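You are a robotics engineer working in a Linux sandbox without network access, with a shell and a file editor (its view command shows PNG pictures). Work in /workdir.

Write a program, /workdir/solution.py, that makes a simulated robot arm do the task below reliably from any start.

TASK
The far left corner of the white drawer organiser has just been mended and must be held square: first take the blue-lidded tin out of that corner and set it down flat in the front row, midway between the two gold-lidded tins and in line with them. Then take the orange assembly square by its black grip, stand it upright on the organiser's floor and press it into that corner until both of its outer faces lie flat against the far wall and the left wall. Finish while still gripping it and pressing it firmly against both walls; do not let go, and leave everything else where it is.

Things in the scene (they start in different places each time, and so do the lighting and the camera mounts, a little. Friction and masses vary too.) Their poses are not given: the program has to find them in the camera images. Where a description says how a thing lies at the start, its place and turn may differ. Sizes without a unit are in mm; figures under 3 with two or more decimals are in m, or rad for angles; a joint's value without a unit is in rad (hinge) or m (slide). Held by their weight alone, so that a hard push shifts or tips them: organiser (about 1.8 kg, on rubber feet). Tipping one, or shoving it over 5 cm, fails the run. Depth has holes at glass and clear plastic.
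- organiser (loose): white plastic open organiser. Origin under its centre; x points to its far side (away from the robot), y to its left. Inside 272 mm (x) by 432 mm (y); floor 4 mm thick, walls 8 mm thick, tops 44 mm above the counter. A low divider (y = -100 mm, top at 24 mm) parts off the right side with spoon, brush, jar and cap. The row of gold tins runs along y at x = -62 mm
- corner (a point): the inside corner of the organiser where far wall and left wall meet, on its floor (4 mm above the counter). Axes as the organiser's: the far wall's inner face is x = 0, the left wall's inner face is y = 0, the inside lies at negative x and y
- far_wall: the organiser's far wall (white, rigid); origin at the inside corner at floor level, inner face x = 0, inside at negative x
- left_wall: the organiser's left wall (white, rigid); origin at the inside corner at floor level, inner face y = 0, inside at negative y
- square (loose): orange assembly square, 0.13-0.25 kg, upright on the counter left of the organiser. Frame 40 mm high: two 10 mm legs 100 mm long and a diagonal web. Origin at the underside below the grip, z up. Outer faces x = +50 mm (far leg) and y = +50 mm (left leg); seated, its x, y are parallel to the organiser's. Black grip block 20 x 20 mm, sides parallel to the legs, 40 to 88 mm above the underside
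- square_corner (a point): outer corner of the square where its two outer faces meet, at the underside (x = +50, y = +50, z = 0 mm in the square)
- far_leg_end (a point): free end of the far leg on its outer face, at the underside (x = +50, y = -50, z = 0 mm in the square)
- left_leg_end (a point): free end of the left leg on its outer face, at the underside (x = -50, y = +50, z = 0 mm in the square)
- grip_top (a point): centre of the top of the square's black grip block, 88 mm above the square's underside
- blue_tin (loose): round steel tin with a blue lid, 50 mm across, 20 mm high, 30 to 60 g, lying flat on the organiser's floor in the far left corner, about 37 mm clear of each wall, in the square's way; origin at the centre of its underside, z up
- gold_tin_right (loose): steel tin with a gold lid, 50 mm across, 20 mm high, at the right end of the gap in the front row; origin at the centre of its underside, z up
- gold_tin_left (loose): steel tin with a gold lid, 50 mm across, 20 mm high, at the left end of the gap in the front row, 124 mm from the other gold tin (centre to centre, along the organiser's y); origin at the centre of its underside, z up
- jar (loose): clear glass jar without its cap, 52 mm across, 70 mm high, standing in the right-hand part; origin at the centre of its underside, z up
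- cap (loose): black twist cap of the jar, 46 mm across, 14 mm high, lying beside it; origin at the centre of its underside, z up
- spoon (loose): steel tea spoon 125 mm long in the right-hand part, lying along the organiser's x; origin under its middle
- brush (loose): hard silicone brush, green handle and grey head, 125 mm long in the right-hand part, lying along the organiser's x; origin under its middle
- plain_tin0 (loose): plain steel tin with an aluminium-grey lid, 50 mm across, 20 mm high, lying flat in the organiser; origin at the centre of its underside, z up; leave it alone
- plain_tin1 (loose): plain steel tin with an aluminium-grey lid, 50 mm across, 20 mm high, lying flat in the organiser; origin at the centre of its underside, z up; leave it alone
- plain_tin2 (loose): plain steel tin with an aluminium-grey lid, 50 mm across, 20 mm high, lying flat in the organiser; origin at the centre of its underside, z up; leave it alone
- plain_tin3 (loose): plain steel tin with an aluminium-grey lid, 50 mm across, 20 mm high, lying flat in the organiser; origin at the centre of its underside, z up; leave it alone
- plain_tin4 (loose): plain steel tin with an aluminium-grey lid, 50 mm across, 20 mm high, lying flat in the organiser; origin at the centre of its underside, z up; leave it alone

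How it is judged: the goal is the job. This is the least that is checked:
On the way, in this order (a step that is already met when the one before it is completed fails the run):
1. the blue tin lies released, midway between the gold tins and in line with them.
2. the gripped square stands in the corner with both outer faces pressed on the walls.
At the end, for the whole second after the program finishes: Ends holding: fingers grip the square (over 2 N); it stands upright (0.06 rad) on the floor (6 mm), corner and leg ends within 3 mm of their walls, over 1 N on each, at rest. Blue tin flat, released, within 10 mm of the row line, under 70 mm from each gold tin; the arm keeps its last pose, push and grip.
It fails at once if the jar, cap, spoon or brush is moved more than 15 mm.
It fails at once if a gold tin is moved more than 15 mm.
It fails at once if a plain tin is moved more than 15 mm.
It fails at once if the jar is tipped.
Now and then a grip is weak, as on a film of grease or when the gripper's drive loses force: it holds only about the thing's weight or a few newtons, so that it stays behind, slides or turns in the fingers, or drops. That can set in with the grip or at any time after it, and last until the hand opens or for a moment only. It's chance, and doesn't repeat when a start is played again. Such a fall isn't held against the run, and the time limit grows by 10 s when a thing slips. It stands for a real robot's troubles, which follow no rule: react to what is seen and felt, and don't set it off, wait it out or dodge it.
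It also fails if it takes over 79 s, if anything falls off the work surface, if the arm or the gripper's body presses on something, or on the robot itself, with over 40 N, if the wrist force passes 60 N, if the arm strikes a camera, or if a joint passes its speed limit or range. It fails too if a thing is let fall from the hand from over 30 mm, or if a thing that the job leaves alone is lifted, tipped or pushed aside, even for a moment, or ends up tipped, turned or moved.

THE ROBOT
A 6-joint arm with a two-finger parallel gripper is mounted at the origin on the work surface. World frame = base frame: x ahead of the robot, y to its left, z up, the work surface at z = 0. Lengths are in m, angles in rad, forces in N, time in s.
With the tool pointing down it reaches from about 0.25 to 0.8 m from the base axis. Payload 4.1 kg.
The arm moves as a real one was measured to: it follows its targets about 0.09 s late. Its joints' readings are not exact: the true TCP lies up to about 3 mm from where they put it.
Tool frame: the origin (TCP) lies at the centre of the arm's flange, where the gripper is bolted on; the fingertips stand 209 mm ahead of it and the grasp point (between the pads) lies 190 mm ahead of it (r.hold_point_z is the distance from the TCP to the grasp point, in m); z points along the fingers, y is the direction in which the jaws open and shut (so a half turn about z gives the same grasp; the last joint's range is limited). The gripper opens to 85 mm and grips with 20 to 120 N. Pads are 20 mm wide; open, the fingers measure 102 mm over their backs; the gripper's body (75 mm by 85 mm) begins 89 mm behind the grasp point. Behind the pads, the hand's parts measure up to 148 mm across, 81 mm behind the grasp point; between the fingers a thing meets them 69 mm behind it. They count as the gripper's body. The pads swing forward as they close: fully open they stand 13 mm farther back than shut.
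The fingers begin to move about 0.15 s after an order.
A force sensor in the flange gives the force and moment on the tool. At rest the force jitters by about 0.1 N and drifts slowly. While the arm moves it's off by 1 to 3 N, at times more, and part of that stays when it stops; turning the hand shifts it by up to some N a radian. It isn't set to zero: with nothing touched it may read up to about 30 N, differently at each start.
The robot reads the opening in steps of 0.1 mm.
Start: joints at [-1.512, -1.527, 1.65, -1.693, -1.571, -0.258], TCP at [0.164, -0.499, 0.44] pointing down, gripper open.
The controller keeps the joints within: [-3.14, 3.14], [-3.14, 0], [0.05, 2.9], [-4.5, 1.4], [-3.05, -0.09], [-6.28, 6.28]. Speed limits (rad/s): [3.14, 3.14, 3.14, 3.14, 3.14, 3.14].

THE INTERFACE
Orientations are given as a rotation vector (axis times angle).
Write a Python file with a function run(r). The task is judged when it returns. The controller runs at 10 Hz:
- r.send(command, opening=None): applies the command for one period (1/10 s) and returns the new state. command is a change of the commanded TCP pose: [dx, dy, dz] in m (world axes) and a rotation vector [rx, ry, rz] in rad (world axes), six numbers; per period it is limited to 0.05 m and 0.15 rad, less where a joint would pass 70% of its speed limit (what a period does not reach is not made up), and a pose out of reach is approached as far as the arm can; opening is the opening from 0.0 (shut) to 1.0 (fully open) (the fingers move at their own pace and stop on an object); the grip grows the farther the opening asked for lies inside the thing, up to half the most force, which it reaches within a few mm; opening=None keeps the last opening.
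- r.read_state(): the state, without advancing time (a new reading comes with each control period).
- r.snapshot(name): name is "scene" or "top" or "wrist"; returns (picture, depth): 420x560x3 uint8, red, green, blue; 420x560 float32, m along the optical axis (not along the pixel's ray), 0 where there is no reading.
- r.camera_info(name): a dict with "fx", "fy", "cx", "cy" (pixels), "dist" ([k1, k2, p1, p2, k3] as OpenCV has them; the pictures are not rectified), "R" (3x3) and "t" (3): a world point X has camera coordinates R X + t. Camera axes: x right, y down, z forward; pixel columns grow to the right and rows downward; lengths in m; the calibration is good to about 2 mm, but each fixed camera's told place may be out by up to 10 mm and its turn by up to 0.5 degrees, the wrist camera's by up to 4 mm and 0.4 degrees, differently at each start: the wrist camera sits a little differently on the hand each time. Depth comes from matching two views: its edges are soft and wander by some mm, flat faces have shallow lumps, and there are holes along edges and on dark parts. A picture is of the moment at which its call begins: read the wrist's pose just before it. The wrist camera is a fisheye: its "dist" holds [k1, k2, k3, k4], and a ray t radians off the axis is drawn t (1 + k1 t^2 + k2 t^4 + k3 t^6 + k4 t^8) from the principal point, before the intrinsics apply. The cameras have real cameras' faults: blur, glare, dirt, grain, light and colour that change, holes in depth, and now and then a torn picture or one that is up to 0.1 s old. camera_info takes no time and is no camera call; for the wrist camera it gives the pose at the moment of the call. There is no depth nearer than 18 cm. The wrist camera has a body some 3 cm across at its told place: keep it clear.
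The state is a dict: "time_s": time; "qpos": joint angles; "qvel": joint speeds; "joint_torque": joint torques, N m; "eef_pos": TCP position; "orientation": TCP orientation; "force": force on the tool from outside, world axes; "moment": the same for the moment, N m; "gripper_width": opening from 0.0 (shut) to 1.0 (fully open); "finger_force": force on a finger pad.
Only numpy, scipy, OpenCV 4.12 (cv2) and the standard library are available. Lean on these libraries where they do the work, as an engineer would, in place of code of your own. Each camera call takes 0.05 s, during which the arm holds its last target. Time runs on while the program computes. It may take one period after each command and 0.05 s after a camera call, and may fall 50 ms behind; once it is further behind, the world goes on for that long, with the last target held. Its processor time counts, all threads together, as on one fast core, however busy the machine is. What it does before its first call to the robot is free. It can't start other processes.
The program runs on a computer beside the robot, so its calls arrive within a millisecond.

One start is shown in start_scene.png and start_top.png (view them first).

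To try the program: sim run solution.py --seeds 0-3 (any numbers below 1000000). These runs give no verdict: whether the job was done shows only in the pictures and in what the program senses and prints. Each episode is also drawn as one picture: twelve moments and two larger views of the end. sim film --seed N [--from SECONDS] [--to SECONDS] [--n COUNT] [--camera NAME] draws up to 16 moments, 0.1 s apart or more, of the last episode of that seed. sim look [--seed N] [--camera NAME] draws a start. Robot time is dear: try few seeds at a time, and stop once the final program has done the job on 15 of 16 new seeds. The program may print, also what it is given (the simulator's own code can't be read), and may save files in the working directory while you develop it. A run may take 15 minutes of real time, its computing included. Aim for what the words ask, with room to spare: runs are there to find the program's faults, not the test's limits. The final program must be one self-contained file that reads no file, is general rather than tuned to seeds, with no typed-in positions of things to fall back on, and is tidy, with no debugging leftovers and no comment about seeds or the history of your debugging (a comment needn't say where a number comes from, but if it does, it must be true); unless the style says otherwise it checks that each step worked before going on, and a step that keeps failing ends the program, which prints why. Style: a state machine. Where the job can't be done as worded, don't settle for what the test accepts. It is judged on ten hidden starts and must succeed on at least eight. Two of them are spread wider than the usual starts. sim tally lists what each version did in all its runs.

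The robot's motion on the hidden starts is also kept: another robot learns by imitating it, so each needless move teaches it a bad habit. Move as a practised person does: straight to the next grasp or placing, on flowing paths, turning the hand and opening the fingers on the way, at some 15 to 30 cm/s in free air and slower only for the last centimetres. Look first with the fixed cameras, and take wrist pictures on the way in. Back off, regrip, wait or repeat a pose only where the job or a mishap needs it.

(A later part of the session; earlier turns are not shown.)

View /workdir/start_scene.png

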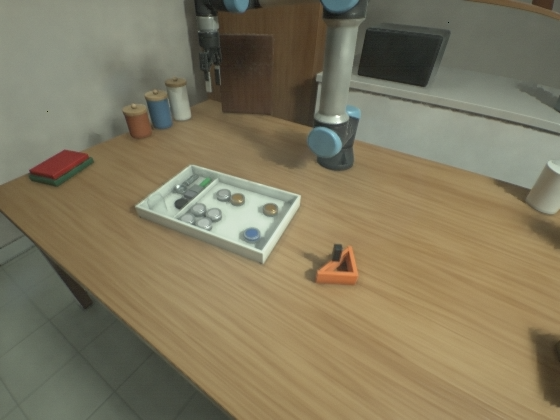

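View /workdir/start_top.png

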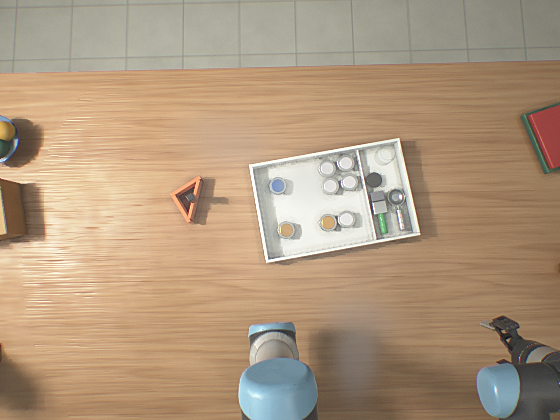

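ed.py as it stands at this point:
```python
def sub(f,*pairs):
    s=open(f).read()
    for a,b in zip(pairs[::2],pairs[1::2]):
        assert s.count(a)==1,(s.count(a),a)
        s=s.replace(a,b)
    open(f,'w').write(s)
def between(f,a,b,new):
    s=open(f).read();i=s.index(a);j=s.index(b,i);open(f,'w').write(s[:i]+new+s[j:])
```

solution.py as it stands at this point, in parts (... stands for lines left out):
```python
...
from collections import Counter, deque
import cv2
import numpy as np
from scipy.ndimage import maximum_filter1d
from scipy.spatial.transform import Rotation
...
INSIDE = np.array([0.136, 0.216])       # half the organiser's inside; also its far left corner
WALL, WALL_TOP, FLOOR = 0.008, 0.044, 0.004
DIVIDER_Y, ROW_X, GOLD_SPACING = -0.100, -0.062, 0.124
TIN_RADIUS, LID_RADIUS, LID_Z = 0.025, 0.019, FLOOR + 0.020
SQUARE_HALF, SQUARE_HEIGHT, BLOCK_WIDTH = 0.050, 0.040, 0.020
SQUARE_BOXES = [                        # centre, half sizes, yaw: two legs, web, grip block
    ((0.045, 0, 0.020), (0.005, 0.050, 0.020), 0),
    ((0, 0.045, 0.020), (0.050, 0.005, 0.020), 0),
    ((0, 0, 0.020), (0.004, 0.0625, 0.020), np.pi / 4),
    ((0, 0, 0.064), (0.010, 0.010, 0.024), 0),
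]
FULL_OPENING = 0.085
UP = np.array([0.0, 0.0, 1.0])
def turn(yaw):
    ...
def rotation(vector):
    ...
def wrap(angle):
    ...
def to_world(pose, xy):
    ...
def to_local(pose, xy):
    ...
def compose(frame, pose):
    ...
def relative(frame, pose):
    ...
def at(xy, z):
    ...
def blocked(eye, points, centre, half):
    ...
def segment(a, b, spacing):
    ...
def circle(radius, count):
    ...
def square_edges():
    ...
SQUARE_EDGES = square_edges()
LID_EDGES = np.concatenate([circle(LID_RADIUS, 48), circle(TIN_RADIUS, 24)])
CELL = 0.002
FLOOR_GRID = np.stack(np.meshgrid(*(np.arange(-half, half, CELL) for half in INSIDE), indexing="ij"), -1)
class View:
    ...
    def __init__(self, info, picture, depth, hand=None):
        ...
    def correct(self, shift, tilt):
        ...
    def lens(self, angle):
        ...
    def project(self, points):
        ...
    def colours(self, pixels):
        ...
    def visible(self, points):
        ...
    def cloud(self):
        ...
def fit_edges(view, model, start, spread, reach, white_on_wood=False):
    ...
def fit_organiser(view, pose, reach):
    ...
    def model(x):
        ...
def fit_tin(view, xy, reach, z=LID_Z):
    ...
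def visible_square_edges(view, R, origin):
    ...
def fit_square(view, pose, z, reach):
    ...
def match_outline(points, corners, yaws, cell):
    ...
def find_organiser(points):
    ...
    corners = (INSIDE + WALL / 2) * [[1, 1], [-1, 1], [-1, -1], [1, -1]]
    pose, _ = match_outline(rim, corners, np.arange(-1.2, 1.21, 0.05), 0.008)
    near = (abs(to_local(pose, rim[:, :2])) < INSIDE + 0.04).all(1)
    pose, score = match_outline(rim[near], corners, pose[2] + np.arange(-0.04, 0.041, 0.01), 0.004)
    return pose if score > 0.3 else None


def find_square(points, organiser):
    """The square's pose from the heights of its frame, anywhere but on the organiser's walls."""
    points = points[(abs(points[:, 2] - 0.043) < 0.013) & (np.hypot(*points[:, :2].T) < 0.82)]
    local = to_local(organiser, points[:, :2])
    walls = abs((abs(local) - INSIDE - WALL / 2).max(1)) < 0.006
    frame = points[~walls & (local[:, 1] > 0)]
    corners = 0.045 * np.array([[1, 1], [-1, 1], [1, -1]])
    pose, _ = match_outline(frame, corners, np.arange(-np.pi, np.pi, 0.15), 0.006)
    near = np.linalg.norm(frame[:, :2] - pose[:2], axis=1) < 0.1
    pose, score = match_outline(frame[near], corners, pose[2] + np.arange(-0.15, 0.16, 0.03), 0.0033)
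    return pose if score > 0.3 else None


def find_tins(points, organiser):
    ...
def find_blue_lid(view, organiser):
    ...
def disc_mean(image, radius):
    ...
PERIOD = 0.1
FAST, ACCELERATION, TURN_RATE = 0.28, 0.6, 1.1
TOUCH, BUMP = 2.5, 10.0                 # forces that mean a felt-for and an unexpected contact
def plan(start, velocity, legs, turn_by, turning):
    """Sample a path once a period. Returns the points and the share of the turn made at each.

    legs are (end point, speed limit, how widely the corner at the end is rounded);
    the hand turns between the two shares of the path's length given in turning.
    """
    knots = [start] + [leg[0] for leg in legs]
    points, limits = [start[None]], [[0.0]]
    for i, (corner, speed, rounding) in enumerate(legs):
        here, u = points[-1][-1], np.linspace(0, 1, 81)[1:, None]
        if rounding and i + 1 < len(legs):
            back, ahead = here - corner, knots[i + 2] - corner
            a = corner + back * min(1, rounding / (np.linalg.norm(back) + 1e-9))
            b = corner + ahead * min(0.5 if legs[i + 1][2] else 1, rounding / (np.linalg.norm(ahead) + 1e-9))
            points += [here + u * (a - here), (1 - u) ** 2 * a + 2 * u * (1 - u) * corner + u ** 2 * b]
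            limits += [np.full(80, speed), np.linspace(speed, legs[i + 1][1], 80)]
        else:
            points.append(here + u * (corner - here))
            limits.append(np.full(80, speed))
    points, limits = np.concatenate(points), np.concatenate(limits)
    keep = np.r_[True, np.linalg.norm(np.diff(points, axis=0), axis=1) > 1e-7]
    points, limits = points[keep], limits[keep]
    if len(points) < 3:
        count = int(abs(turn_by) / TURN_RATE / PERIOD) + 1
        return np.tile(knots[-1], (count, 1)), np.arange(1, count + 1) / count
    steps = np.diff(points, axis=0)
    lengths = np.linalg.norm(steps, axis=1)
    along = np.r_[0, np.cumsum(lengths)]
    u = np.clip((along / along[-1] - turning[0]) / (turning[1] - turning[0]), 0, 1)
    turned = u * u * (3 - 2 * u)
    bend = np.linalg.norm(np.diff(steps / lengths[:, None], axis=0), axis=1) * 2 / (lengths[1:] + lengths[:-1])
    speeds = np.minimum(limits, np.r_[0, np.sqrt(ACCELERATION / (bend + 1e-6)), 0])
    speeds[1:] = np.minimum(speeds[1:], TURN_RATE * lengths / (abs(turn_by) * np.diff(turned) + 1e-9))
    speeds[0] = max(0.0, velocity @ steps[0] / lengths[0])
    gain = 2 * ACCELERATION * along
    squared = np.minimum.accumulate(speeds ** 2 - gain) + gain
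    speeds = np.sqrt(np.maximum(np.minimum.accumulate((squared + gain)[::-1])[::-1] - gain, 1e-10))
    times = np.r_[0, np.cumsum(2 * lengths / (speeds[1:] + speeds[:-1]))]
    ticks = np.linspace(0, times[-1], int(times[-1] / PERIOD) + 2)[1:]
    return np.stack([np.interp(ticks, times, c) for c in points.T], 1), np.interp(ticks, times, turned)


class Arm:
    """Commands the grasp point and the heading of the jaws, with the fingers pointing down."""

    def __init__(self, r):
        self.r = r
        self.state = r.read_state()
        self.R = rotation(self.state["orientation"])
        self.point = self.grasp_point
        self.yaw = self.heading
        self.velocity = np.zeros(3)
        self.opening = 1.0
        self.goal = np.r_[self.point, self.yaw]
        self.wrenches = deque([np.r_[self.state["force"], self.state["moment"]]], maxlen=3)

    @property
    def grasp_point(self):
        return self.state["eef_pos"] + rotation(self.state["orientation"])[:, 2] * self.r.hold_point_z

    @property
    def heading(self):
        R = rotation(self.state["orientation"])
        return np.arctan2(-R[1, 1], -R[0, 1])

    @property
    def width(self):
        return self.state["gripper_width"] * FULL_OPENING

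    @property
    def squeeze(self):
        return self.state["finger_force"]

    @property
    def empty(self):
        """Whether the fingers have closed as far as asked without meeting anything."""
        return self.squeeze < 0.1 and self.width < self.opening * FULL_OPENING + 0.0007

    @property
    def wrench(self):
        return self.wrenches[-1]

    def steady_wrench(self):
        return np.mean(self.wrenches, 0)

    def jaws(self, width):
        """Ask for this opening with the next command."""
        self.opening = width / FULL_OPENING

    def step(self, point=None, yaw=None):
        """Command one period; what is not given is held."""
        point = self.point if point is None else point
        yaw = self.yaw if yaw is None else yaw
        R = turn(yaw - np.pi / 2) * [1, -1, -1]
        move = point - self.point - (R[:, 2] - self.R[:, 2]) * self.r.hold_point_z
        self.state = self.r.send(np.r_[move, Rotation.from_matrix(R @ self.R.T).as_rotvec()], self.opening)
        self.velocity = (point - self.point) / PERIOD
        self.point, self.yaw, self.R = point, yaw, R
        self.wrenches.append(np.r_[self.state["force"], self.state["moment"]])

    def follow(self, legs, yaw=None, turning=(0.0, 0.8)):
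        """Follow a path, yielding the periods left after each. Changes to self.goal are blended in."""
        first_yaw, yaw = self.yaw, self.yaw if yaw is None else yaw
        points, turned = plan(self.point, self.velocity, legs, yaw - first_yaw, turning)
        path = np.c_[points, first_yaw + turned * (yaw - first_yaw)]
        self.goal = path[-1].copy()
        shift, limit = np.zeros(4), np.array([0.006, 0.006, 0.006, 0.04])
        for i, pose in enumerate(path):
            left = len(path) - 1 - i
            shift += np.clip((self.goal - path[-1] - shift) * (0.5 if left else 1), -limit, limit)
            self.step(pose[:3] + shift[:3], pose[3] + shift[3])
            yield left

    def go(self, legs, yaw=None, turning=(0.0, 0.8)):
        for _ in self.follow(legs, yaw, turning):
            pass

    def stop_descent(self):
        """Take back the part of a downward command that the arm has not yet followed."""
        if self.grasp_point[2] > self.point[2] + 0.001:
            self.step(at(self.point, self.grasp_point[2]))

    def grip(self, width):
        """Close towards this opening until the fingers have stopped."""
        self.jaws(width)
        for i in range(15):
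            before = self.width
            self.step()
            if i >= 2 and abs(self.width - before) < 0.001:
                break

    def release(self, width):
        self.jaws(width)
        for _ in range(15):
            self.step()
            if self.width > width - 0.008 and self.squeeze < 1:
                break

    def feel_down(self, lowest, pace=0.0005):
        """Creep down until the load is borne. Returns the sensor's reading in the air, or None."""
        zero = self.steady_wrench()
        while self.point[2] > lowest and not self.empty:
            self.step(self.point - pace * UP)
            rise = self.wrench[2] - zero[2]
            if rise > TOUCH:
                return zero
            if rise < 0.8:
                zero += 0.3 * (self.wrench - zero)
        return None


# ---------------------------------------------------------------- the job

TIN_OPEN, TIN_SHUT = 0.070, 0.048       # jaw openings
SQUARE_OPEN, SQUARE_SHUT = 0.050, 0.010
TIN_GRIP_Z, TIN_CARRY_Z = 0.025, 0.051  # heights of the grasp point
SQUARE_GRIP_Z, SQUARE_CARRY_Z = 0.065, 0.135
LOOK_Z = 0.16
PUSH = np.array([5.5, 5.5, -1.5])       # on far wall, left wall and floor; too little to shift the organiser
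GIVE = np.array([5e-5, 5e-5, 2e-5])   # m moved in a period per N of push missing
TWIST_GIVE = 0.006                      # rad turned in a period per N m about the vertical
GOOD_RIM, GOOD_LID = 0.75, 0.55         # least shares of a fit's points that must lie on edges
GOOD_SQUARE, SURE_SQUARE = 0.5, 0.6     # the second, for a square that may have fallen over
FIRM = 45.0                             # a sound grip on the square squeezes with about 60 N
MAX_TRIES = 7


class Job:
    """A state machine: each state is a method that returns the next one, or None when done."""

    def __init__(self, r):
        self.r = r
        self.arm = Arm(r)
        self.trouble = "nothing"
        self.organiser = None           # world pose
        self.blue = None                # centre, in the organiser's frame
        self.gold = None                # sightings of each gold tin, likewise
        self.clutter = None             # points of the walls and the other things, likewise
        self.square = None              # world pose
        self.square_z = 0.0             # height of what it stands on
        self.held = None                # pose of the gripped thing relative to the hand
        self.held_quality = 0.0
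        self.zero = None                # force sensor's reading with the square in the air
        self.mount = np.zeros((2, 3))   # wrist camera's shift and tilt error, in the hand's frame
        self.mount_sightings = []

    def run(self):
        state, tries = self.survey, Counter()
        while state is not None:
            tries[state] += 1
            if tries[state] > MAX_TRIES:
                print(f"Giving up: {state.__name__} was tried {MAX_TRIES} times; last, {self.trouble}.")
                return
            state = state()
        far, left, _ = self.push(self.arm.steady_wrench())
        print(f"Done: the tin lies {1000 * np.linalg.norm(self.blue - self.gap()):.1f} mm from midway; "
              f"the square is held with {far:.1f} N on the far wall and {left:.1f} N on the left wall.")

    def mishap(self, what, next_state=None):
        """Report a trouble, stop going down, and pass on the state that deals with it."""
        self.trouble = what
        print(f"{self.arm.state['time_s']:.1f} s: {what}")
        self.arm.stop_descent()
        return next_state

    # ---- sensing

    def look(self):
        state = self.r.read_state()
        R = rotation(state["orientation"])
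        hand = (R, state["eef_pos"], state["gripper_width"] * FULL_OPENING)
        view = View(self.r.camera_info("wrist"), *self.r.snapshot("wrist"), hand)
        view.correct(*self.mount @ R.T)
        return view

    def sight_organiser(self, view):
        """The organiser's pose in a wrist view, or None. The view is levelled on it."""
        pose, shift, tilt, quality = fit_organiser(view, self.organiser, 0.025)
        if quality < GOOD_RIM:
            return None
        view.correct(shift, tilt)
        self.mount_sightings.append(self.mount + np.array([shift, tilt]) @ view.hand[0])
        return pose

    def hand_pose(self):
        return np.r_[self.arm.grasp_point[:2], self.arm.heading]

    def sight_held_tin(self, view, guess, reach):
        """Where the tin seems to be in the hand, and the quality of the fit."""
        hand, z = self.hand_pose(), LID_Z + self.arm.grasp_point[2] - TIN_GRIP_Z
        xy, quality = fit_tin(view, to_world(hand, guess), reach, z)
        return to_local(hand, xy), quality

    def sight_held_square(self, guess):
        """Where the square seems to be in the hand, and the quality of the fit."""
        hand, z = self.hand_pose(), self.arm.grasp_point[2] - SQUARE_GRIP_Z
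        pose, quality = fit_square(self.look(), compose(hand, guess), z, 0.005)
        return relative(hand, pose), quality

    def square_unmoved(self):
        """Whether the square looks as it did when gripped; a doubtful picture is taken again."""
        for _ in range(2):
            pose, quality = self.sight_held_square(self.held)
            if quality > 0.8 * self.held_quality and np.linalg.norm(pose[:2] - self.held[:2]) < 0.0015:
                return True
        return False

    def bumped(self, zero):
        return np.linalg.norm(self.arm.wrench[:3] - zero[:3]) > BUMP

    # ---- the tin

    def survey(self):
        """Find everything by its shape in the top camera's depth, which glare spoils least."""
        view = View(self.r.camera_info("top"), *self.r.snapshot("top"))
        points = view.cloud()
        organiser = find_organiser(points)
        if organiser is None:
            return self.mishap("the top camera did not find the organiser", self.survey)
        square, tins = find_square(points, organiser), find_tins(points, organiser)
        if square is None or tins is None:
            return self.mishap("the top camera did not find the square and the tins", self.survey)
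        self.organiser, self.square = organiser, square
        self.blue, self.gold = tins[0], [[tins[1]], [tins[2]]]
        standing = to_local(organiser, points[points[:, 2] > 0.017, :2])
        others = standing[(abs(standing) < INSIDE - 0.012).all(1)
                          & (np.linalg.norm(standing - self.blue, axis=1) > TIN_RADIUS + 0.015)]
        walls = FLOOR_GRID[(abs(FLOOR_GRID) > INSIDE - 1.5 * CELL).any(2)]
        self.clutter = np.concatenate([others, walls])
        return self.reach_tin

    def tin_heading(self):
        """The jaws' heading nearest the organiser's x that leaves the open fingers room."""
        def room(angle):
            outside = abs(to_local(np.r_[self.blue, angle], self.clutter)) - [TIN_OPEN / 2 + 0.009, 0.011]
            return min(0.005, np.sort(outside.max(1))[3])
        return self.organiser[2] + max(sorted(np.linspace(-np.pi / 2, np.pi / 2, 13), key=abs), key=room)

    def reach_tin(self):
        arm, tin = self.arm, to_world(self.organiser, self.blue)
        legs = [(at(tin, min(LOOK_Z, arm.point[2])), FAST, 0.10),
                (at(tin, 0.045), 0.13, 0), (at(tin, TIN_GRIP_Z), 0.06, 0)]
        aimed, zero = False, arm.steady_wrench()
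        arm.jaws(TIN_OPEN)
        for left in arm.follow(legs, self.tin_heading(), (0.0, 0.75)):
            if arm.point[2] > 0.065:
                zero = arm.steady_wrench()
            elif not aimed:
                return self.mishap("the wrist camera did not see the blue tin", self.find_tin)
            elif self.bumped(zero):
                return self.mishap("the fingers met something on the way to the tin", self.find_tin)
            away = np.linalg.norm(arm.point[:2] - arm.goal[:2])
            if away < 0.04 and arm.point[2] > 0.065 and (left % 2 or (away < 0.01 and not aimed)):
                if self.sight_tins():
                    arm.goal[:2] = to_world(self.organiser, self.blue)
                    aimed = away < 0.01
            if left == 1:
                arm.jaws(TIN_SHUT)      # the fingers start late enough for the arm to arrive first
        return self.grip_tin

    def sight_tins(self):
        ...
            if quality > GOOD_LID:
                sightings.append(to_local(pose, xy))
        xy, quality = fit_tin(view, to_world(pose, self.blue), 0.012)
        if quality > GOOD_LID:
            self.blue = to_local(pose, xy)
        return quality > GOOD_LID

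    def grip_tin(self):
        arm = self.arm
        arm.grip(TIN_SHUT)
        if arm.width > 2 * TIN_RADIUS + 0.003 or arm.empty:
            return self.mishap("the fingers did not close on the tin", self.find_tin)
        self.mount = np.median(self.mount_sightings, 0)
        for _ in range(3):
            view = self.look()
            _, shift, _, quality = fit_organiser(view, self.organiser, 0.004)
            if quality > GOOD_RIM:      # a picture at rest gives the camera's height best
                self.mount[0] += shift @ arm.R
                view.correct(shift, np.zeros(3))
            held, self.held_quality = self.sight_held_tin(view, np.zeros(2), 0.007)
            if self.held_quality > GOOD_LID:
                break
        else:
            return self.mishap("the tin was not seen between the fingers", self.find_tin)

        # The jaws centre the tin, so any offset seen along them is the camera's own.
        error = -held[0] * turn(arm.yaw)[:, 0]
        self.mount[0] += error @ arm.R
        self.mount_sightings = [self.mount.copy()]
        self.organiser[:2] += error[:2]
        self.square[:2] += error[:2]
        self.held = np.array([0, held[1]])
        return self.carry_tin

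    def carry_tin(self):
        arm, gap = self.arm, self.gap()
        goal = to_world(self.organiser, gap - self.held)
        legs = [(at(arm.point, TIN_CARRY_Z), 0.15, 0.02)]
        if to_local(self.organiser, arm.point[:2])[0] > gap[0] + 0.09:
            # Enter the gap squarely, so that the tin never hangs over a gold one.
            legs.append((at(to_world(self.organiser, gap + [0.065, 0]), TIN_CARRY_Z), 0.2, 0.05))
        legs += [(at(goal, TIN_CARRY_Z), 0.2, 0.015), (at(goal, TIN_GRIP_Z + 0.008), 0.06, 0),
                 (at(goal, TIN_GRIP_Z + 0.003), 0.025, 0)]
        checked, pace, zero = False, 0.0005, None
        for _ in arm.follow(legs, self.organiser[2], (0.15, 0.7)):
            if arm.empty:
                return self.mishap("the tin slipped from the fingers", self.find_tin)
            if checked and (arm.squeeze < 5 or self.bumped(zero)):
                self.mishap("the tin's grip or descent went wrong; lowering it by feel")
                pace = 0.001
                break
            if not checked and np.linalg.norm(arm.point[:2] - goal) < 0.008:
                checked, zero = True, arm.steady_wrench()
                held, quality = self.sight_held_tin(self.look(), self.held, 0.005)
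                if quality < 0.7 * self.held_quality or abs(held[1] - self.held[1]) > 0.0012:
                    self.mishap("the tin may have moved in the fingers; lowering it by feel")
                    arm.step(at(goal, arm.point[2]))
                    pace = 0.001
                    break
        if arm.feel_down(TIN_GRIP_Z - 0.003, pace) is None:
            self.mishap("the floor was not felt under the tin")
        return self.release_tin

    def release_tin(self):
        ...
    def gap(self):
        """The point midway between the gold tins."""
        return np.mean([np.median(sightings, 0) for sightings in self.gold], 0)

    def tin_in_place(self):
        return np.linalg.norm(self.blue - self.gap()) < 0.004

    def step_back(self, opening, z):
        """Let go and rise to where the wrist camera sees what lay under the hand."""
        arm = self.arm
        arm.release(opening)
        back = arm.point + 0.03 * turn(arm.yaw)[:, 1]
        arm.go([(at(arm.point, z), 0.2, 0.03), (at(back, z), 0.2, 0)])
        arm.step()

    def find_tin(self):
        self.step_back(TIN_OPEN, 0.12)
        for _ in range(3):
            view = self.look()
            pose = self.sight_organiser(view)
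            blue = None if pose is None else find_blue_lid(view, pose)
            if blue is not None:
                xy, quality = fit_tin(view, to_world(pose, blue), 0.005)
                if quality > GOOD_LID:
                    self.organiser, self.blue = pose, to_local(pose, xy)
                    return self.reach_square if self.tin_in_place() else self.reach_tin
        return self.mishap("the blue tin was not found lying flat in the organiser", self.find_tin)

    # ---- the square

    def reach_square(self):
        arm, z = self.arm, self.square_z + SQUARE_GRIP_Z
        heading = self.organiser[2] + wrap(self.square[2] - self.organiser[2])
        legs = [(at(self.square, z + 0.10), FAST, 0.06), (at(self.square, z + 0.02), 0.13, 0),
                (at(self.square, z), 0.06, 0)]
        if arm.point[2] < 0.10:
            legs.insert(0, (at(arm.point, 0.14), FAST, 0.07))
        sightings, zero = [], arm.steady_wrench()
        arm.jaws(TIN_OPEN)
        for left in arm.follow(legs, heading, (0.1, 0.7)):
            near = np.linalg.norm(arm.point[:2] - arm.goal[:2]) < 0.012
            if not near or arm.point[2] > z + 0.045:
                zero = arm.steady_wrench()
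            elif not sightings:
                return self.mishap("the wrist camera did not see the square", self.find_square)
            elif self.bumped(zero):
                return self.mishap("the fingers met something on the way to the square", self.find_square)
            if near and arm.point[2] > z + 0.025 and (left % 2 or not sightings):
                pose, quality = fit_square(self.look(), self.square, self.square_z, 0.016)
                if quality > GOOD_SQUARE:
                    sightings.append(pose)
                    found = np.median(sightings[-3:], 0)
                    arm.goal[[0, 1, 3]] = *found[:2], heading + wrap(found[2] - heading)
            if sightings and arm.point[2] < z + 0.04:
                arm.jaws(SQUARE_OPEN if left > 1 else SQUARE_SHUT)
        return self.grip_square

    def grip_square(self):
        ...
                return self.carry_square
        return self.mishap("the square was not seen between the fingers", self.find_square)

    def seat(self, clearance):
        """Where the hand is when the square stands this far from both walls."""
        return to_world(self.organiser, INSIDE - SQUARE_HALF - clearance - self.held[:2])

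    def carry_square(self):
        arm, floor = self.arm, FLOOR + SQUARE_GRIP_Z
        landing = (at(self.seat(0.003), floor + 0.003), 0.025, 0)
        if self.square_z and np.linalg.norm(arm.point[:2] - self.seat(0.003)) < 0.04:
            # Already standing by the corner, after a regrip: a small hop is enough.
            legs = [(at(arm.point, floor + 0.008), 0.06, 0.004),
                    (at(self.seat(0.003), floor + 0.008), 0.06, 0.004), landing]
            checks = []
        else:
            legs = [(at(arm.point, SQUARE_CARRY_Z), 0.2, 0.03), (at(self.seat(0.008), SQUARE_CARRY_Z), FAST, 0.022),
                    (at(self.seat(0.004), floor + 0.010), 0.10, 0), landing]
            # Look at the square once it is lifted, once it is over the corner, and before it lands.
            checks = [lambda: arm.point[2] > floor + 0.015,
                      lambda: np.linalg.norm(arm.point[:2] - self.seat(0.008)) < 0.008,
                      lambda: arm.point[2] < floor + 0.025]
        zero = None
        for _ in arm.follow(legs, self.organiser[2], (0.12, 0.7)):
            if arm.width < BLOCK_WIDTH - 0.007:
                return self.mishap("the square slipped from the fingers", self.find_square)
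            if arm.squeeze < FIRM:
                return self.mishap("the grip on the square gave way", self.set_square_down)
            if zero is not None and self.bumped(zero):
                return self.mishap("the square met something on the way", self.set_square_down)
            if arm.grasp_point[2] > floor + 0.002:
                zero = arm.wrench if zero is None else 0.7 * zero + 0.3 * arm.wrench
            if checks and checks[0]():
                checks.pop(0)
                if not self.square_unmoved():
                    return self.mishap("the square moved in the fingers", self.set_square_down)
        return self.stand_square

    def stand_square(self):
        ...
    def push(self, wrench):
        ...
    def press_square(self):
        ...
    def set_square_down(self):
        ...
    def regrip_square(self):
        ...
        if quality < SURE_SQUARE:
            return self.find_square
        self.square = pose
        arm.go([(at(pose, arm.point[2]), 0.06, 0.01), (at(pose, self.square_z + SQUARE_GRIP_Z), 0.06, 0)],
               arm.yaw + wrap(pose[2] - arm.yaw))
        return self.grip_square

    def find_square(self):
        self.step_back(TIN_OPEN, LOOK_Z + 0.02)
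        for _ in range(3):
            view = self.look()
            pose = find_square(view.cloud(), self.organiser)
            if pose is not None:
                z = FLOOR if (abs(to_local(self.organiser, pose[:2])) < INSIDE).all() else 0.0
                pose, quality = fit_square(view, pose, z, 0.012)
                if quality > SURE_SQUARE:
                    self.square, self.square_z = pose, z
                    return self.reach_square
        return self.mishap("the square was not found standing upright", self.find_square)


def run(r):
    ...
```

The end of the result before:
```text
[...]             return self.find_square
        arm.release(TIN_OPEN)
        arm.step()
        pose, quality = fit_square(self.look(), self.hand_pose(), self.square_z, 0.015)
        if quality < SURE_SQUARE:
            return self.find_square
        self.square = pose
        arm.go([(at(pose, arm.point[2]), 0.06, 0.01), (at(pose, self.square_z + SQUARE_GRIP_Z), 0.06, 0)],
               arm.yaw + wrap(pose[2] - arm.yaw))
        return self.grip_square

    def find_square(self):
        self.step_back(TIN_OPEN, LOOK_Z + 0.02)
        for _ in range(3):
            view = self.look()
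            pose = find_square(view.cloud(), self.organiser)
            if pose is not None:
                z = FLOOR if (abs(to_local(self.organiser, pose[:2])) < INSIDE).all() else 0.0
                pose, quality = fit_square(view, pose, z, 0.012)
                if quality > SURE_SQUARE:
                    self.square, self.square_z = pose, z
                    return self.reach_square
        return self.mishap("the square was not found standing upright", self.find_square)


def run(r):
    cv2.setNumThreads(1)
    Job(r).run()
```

```bash
cd /workdir; python3 - <<'E'
from ed import *
s=open('p3.py').read()
s=s.replace("self.find_tin","self.recover_tin").replace("def find_tin(","def recover_tin(").replace("self.find_square","self.recover_square").replace("def find_square(","def recover_square(")
s=s.replace("TIN_OPEN, TIN_SHUT = 0.070, 0.048       # jaw openings\nSQUARE_OPEN, SQUARE_SHUT = 0.050, 0.010\n","WIDE, NARROW = 0.070, 0.050             # jaw openings on the way in\nTIN_SHUT, SQUARE_SHUT = 0.048, 0.010    # asked for to grip the tin gently and the square hard\n")
s=s.replace("step_back(TIN_OPEN, ","step_back(").replace("TIN_OPEN","WIDE").replace("SQUARE_OPEN","NARROW")
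open('p3.py','w').write(s)
sub('p3.py',"def step_back(self, opening, z)","def step_back(self, z)","arm.release(opening)","arm.release(WIDE)","2e-5])   #","2e-5])     #",
"    def reach_tin(self):\n",'    def reach_tin(self):\n        """Sweep down around the tin, correcting the aim from wrist pictures on the way."""\n',
"    def grip_tin(self):\n",'    def grip_tin(self):\n        """Close on the tin, and use it to find how the wrist camera sits on the hand."""\n',
"    def carry_tin(self):\n",'    def carry_tin(self):\n        """Carry the tin low to the gap and lower it until the floor bears it."""\n',
"    def reach_square(self):\n",'    def reach_square(self):\n        """Sweep down around the grip block, correcting the aim from wrist pictures on the way."""\n',
"    def carry_square(self):\n",'    def carry_square(self):\n        """Bring the square to just above the floor and just clear of both walls, watching the grip."""\n',
"    def recover_tin(self):\n",'    def recover_tin(self):\n        """Look for a tin that was missed, dropped or badly placed."""\n',
"    def recover_square(self):\n",'    def recover_square(self):\n        """Look for a square that was missed or dropped."""\n',
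"    def survey(self):","    def survey(self):","    # ---- the tin\n\n    def survey","    # ---- the survey and the tin\n\n    def survey")
E
cat p1.py p2.py p3.py | grep -v '^ *DBG(' > solution.py
cat > t8.py <<'E'
import pickle,glob
from solution import *
np.set_printoptions(precision=1,suppress=True,linewidth=200)
for f in sorted(glob.glob('d/r9[5-7]*.pkl')):
  g=pickle.load(open(f,'rb'));P=g['pics']
  v=View(P[0][1],*P[0][3:]);c=v.cloud();o=find_organiser(c);T=find_tins(c,o)
  def V(p):
    n,ci,s,im,d=p;v=View(ci,im,d,(rotation(s['orientation']),s['eef_pos'],s['gripper_width']*.085));o2,sh,ti,q=fit_organiser(v,o,.025);v.correct(sh,ti);return v,o2
  v0,o0=V([p for p in P[1:8] if p[2]['finger_force']>5][0]);v1,o1=V(P[-1])
  a0,b0=[to_local(o0,fit_tin(v0,to_world(o0,t),.01)[0]) for t in T[1:]]
  a,b,m=[to_local(o1,fit_tin(v1,to_world(o1,t),.01)[0]) for t in (T[1],T[2],T[1:].mean(0))]
  print('org shift',(o1-o0)*1e3,'gold moved',(a-a0)*1e3,(b-b0)*1e3,'blue-mid',(m-(a+b)/2)*1e3)
E
python3 t8.py; sim run solution.py --seeds 100-115 | grep -v printed
```

```text
org shift [ 0.3  0.5 -0.3] gold moved [-0.5 -0.6] [-0.5 -0.6] blue-mid [-0.8  1. ]
org shift [ 0.3  0.6 -0.2] gold moved [ 0.  -0.9] [-0.2 -0.9] blue-mid [ 0.1 -0.1]
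org shift [-0.   1.   0.6] gold moved [-0.1 -1.1] [ 0.3 -1.1] blue-mid [-0.6  0.2]
org shift [-0.   0.6  0.4] gold moved [-0.2 -0.4] [ 0.1 -0.4] blue-mid [-0.9  0.7]
org shift [ 0.3 -0.1 -0.6] gold moved [-0.3 -0.1] [-0.2 -0.7] blue-mid [ 0.6 -0.6]
org shift [0.2 0.1 0. ] gold moved [0.2 0. ] [ 0.4 -0.7] blue-mid [0.1 0.2]
org shift [ 0.2  0.8 -0.2] gold moved [-0.2 -0.7] [ 0.2 -1.2] blue-mid [-0.8  0. ]
org shift [-0.5 -8.  -0.1] gold moved [-0.5  7.4] [-0.4  7.8] blue-mid [-0.6  0.9]
org shift [-0.3  1.5 -0.3] gold moved [-0.1 -1.4] [-0.5 -1.7] blue-mid [-1.1  1.5]
org shift [ 0.2  0.2 -0.7] gold moved [ 0.1 -0.3] [ 0.1 -0.4] blue-mid [-0.5 -0.7]
org shift [  0.7 -11.6   0.5] gold moved [ 0.  11.4] [ 0.5 11.4] blue-mid [-0.4 -0.3]
org shift [ 0.2  0.  -0. ] gold moved [-0.1 -0.2] [ 0.  -0.3] blue-mid [-0.9  1.7]
org shift [ 0.5 -0.2 -0.6] gold moved [-0.  -0.1] [-0.2 -0.2] blue-mid [ 1.9 -1.5]
seed 100: ran (18.47 s, 0.17 s of it while the program computed)
  peaks (forces smoothed over 0.04 s; joint_speed as a share of its limit): {'wrist_N': 16.83, 'joint_speed': 0.27}
    Done: the tin lies 0.5 mm from midway; the square is held with 5.2 N on the far wall and 5.4 N on the left wall.
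seed 101: ran (18.18 s, 0.28 s of it while the program computed)
  peaks (forces smoothed over 0.04 s; joint_speed as a share of its limit): {'wrist_N': 13.51, 'joint_speed': 0.31}
    Done: the tin lies 0.4 mm from midway; the square is held with 5.0 N on the far wall and 5.6 N on the left wall.
seed 102: ran (17.66 s, 0.21 s of it while the program computed)
  peaks (forces smoothed over 0.04 s; joint_speed as a share of its limit): {'wrist_N': 12.07, 'joint_speed': 0.3}
    Done: the tin lies 0.3 mm from midway; the square is held with 5.4 N on the far wall and 5.2 N on the left wall.
seed 103: ran (18.33 s, 0.28 s of it while the program computed)
  peaks (forces smoothed over 0.04 s; joint_speed as a share of its limit): {'wrist_N': 12.86, 'joint_speed': 0.25}
    Done: the tin lies 0.4 mm from midway; the square is held with 5.2 N on the far wall and 5.5 N on the left wall.
seed 104: ran (18.12 s, 0.22 s of it while the program computed)
  peaks (forces smoothed over 0.04 s; joint_speed as a share of its limit): {'wrist_N': 15.64, 'joint_speed': 0.31}
    Done: the tin lies 0.4 mm from midway; the square is held with 5.2 N on the far wall and 5.4 N on the left wall.
seed 105: ran (17.9 s, 0.15 s of it while the program computed)
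  peaks (forces smoothed over 0.04 s; joint_speed as a share of its limit): {'wrist_N': 16.81, 'joint_speed': 0.32}
    Done: the tin lies 0.2 mm from midway; the square is held with 5.3 N on the far wall and 5.5 N on the left wall.
seed 106: ran (18.31 s, 0.21 s of it while the program computed)
  peaks (forces smoothed over 0.04 s; joint_speed as a share of its limit): {'wrist_N': 11.76, 'joint_speed': 0.27}
    Done: the tin lies 0.1 mm from midway; the square is held with 5.5 N on the far wall and 5.6 N on the left wall.
seed 107: ran (17.85 s, 0.15 s of it while the program computed)
  peaks (forces smoothed over 0.04 s; joint_speed as a share of its limit): {'wrist_N': 10.89, 'joint_speed': 0.29}
    Done: the tin lies 0.4 mm from midway; the square is held with 5.1 N on the far wall and 5.3 N on the left wall.
seed 108: ran (18.4 s, 0.1 s of it while the program computed)
  peaks (forces smoothed over 0.04 s; joint_speed as a share of its limit): {'wrist_N': 12.43, 'joint_speed': 0.28}
    Done: the tin lies 0.4 mm from midway; the square is held with 5.2 N on the far wall and 5.4 N on the left wall.
seed 109: ran (24.01 s, 0.06 s of it while the program computed)
  peaks (forces smoothed over 0.04 s; joint_speed as a share of its limit): {'wrist_N': 13.09, 'joint_speed': 0.33}
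    11.1 s: the grip on the square gave way
    15.0 s: the square moved in the fingers
    Done: the tin lies 0.3 mm from midway; the square is held with 5.4 N on the far wall and 5.3 N on the left wall.
seed 110: ran (21.93 s, 0.08 s of it while the program computed)
  peaks (forces smoothed over 0.04 s; joint_speed as a share of its limit): {'wrist_N': 12.39, 'joint_speed': 0.27}
    11.4 s: the square moved in the fingers
    Done: the tin lies 0.3 mm from midway; the square is held with 5.4 N on the far wall and 5.6 N on the left wall.
seed 111: ran (18.37 s, 0.17 s of it while the program computed)
  peaks (forces smoothed over 0.04 s; joint_speed as a share of its limit): {'wrist_N': 11.48, 'joint_speed': 0.24}
    Done: the tin lies 0.4 mm from midway; the square is held with 5.4 N on the far wall and 5.1 N on the left wall.
seed 112: ran (17.72 s, 0.07 s of it while the program computed)
  peaks (forces smoothed over 0.04 s; joint_speed as a share of its limit): {'wrist_N': 11.64, 'joint_speed': 0.31}
    Done: the tin lies 0.6 mm from midway; the square is held with 5.3 N on the far wall and 5.4 N on the left wall.
seed 113: ran (17.5 s, 0.05 s of it while the program computed)
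  peaks (forces smoothed over 0.04 s; joint_speed as a share of its limit): {'wrist_N': 12.77, 'joint_speed': 0.31}
    Done: the tin lies 0.3 mm from midway; the square is held with 5.2 N on the far wall and 5.7 N on the left wall.
seed 114: ran (22.35 s, 0.05 s of it while the program computed)
  peaks (forces smoothed over 0.04 s; joint_speed as a share of its limit): {'wrist_N': 9.59, 'joint_speed': 0.28}
    14.2 s: the square moved in the fingers
    Done: the tin lies 0.0 mm from midway; the square is held with 5.4 N on the far wall and 5.6 N on the left wall.
seed 115: ran (18.47 s, 0.42 s of it while the program computed)
  peaks (forces smoothed over 0.04 s; joint_speed as a share of its limit): {'wrist_N': 14.06, 'joint_speed': 0.43}
    Done: the tin lies 0.3 mm from midway; the square is held with 5.5 N on the far wall and 5.5 N on the left wall.
seed 100 drawn, picture: /workdir/pics/film_51_100.png
seed 101 drawn, picture: /workdir/pics/film_51_101.png
seed 102 drawn, picture: /workdir/pics/film_51_102.png
seed 103 drawn, picture: /workdir/pics/film_51_103.png
seed 104 drawn, picture: /workdir/pics/film_51_104.png
seed 105 drawn, picture: /workdir/pics/film_51_105.png
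seed 106 drawn, picture: /workdir/pics/film_51_106.png
seed 107 drawn, picture: /workdir/pics/film_51_107.png
seed 108 drawn, picture: /workdir/pics/film_51_108.png
seed 109 drawn, picture: /workdir/pics/film_51_109.png
seed 110 drawn, picture: /workdir/pics/film_51_110.png
seed 111 drawn, picture: /workdir/pics/film_51_111.png
seed 112 drawn, picture: /workdir/pics/film_51_112.png
seed 113 drawn, picture: /workdir/pics/film_51_113.png
seed 114 drawn, picture: /workdir/pics/film_51_114.png
seed 115 drawn, picture: /workdir/pics/film_51_115.png
16 run
```

```bash
cd /workdir; python3 - <<'E'
import cv2,numpy as np
T=[]
for s in range(100,116):
    im=cv2.imread(f'pics/film_51_{s}.png')[675:];t=cv2.resize(im[130:330,210:450],None,fx=2,fy=2,interpolation=cv2.INTER_CUBIC);cv2.putText(t,str(s),(5,25),0,.8,(0,0,255),2);T.append(t)
cv2.imwrite('a.png',np.vstack([np.hstack(T[i:i+4]) for i in range(0,16,4)]))
E
cat p1.py p2.py p3.py rec.py > dev.py; sim run dev.py --seeds 109,110,114 | grep -e seed -e inhand -e ' s:' -e 'sq held' -e Done -e pkl
```

View /workdir/a.png

```text
seed 109: ran (17.79 s, 0.09 s of it while the program computed)
    tin inhand [ 0. -0.] 1.0
    sq held [-0.0001 -0.0003 -0.0064] 0.8532 0.0177 61.3694
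    inhand [-0.0001 -0.0002  0.0034] 0.9174 0.8532
    inhand [ 0.0001 -0.0003  0.0088] 0.8807 0.8532
    inhand [-0.0001 -0.0003  0.01  ] 0.9358 0.8532
    inhand [-0.0001 -0.0006  0.007 ] 0.844 0.8532
    Done: the tin lies 0.3 mm from midway; the square is held with 5.0 N on the far wall and 5.9 N on the left wall.
    /workdir/d/r47513457.pkl
seed 110: ran (18.17 s, 0.07 s of it while the program computed)
    tin inhand [-0.  0.] 0.9688
    sq held [-0.0002  0.0004 -0.0084] 0.8981 0.0177 60.3013
    inhand [-0.0001 -0.0002  0.0031] 0.8879 0.8981
    inhand [ 0.     -0.0008  0.0102] 0.972 0.8981
    inhand [-0.     -0.0006  0.0086] 0.9346 0.8981
    inhand [-0.0001 -0.0008  0.0078] 0.9065 0.8981
    Done: the tin lies 0.3 mm from midway; the square is held with 5.4 N on the far wall and 5.4 N on the left wall.
    /workdir/d/r45865279.pkl
seed 114: ran (18.57 s, 0.07 s of it while the program computed)
    tin inhand [-0.0001 -0.    ] 0.9
    sq held [ 0.0002  0.0003 -0.0026] 0.8585 0.0177 60.6778
    inhand [-0.0001 -0.0006  0.0077] 0.8762 0.8585
    inhand [-0.     -0.      0.0012] 0.8095 0.8585
    inhand [-0.0003 -0.0004  0.0024] 0.8381 0.8585
    inhand [-0.0002 -0.0006  0.0038] 0.8381 0.8585
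    Done: the tin lies 0.1 mm from midway; the square is held with 5.4 N on the far wall and 5.4 N on the left wall.
    /workdir/d/r48164195.pkl
seed 109 drawn, picture: /workdir/pics/film_54_109.png
seed 110 drawn, picture: /workdir/pics/film_54_110.png
seed 114 drawn, picture: /workdir/pics/film_54_114.png
```

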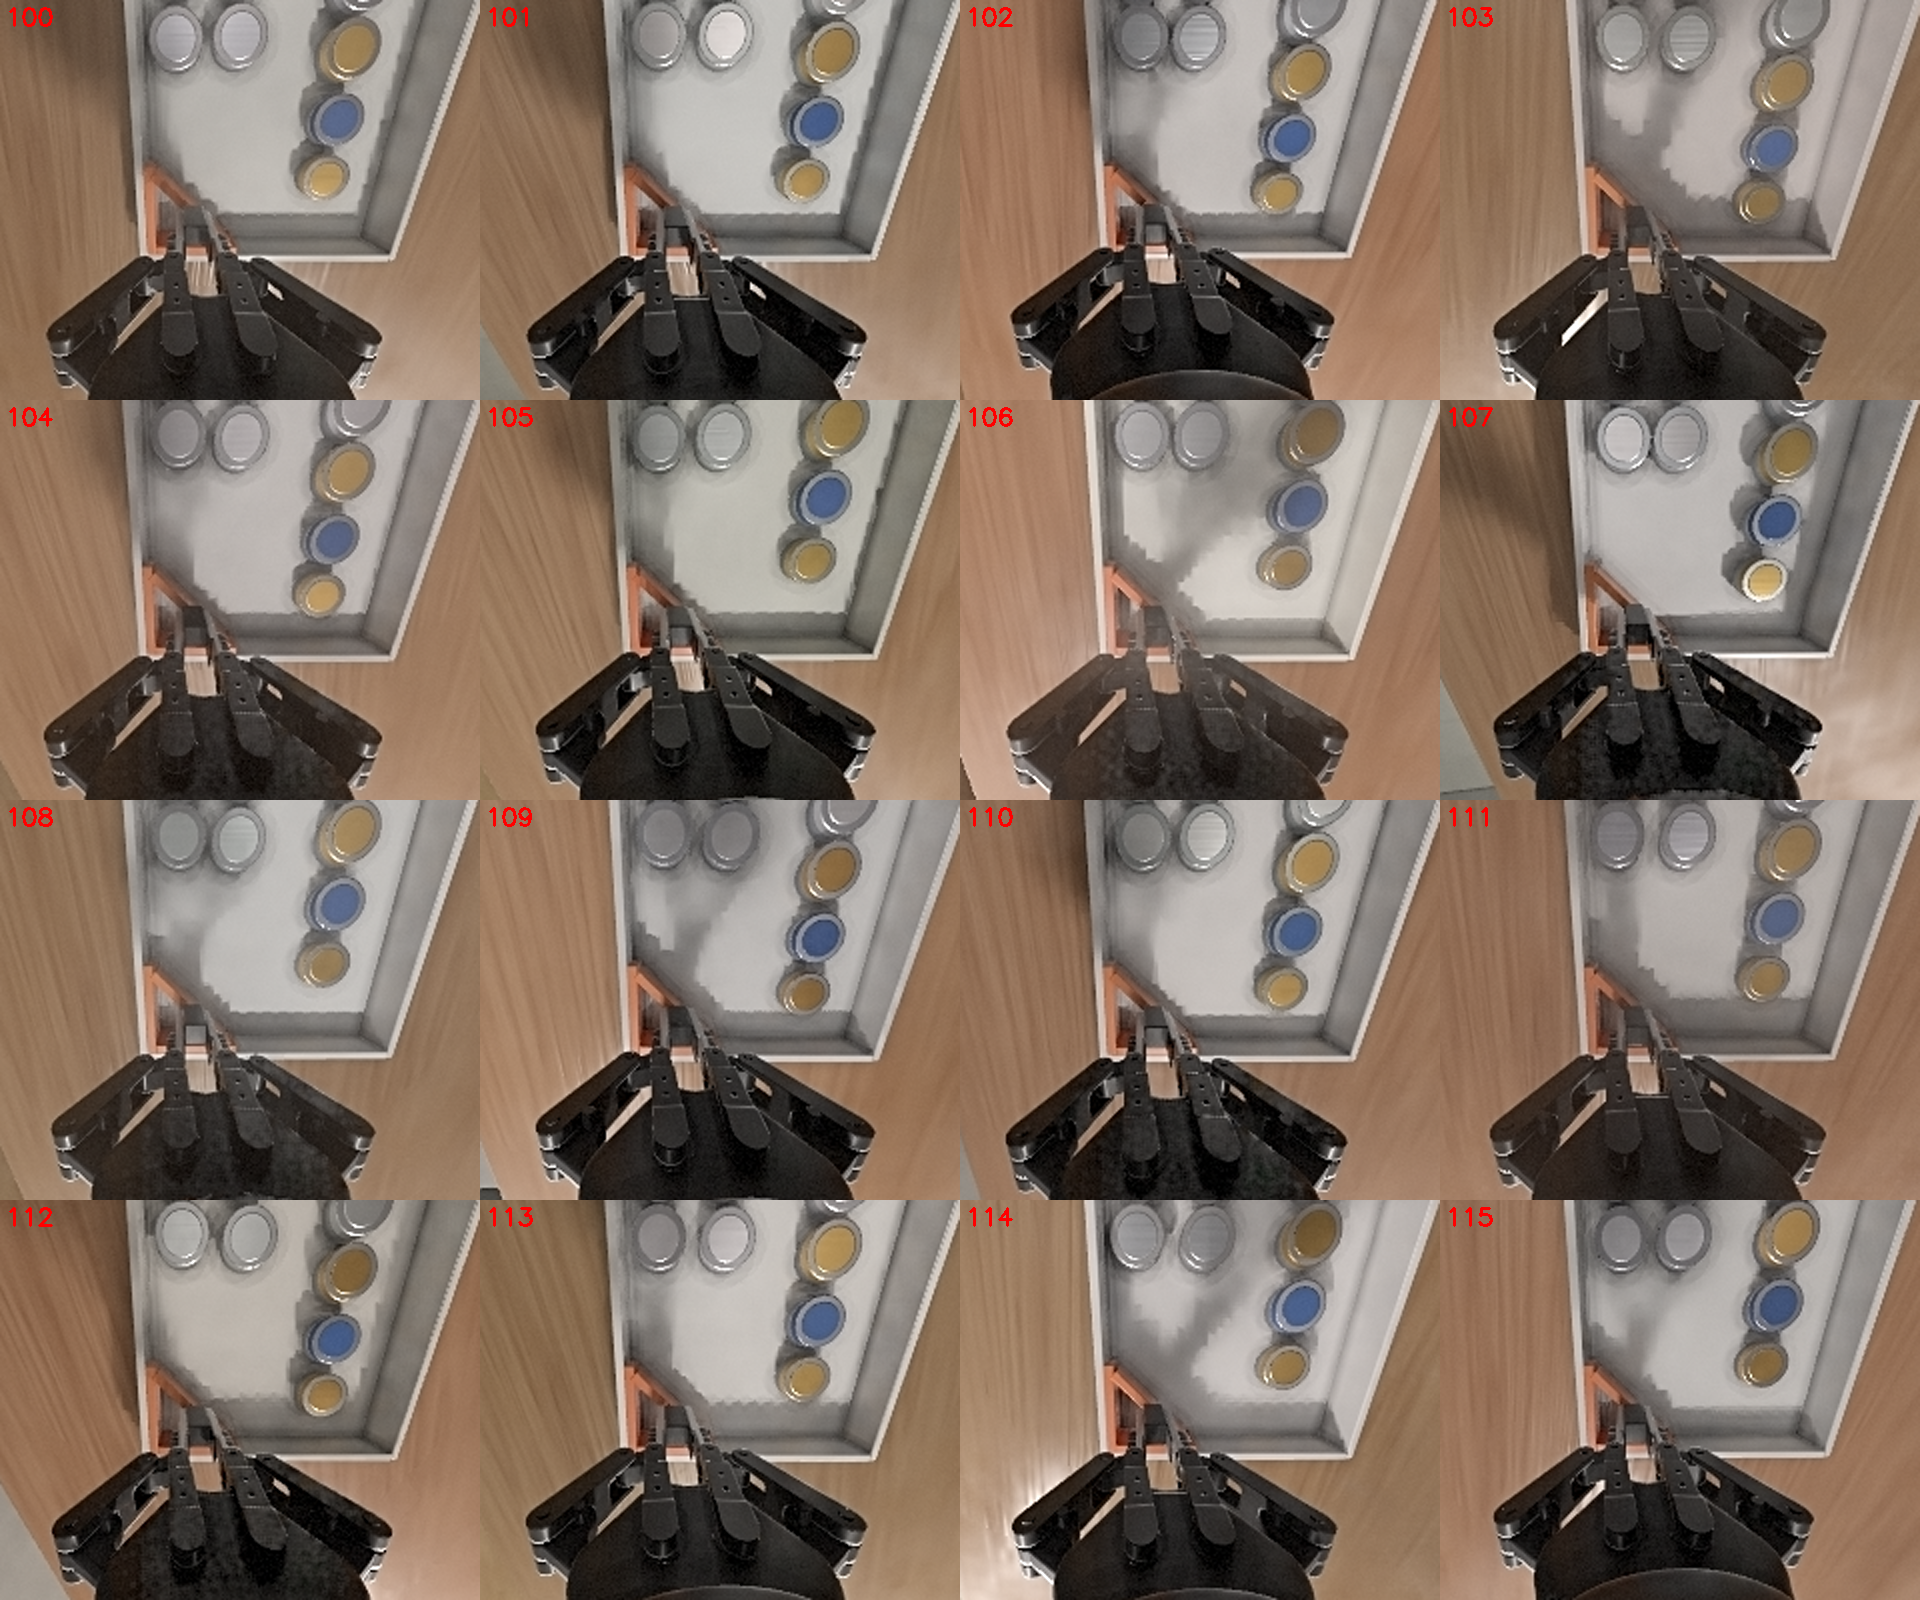

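```bash
cd /workdir; grep -n -i -E 'DBG|seed|pickle|open\(|import ' solution.py; sed -n 1,30p solution.py; mkdir -p dev_files; mv p?.py t?.py rec.py emu.* dev*.py ed.py ex.py grab.py lg.py pv.py tm.py v.py a*.png b.png o.txt lock d dev_files/ 2>/dev/null; sim tally | tail -22; ls
```

```text
7:from collections import Counter, deque
9:import cv2
10:import numpy as np
11:from scipy.ndimage import maximum_filter1d
12:from scipy.spatial.transform import Rotation
"""Move the blue tin into the front row, then press the assembly square into the corner.

The top camera finds everything roughly. Wrist pictures taken on the way in refine
the poses by fitting the things' known edges. The floor and walls are found by feel.
Lengths are in m, angles in rad, forces in N. A flat pose is (x, y, yaw).
"""
from collections import Counter, deque

import cv2
import numpy as np
from scipy.ndimage import maximum_filter1d
from scipy.spatial.transform import Rotation

# The things
INSIDE = np.array([0.136, 0.216])       # half the organiser's inside; also its far left corner
WALL, WALL_TOP, FLOOR = 0.008, 0.044, 0.004
DIVIDER_Y, ROW_X, GOLD_SPACING = -0.100, -0.062, 0.124
TIN_RADIUS, LID_RADIUS, LID_Z = 0.025, 0.019, FLOOR + 0.020
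SQUARE_HALF, SQUARE_HEIGHT, BLOCK_WIDTH = 0.050, 0.040, 0.020
SQUARE_BOXES = [                        # centre, half sizes, yaw: two legs, web, grip block
    ((0.045, 0, 0.020), (0.005, 0.050, 0.020), 0),
    ((0, 0.045, 0.020), (0.050, 0.005, 0.020), 0),
    ((0, 0, 0.020), (0.004, 0.0625, 0.020), np.pi / 4),
    ((0, 0, 0.064), (0.010, 0.010, 0.024), 0),
]
FULL_OPENING = 0.085
UP = np.array([0.0, 0.0, 1.0])


# ---------------------------------------------------------------- geometry
version 1, grab.py: 2 runs, on seeds 0-1; peak wrist force 0 N, highest fall 0 mm, largest shift of a thing to be left alone 0 mm
version 2, ex.py: 3 runs, on seeds 1-3; peak wrist force 4 N, highest fall 0 mm, largest shift of a thing to be left alone 0 mm
version 3, dev.py: 2 runs, on seeds 1-2; peak wrist force 68 N, highest fall 0 mm, largest shift of a thing to be left alone 0 mm
version 4, dev.py: 3 runs, on seeds 1,3-4; peak wrist force 15 N, highest fall 0 mm, largest shift of a thing to be left alone 0 mm
version 5, dev.py: 4 runs, on seeds 4-7; peak wrist force 13 N, highest fall 0 mm, largest shift of a thing to be left alone 0 mm
version 6, dev_emu.py: 4 runs, on seeds 8-11; peak wrist force 60 N, highest fall 20 mm, largest shift of a thing to be left alone 0 mm
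version 7, dev_emu.py: 4 runs, on seeds 11-14; peak wrist force 28 N, highest fall 55 mm, largest shift of a thing to be left alone 0 mm
version 8, dev.py: 8 runs, on seeds 20-27; peak wrist force 15 N, highest fall 0 mm, largest shift of a thing to be left alone 0 mm
version 9, dev_emu.py: 4 runs, on seeds 30-33; peak wrist force 16 N, highest fall 18 mm, largest shift of a thing to be left alone 0 mm
version 10, dev.py: 1 runs, on seeds 0; peak wrist force 14 N, highest fall 0 mm, largest shift of a thing to be left alone 0 mm
version 11, solution.py as it stands: 16 runs, on seeds 100-115; peak wrist force 17 N, highest fall 0 mm, largest shift of a thing to be left alone 0 mm
version 12, dev.py: 3 runs, on seeds 109-110,114; peak wrist force 13 N, highest fall 0 mm, largest shift of a thing to be left alone 0 mm
__pycache__
dev_files
pics
solution.py
start_scene.png
start_top.png
```

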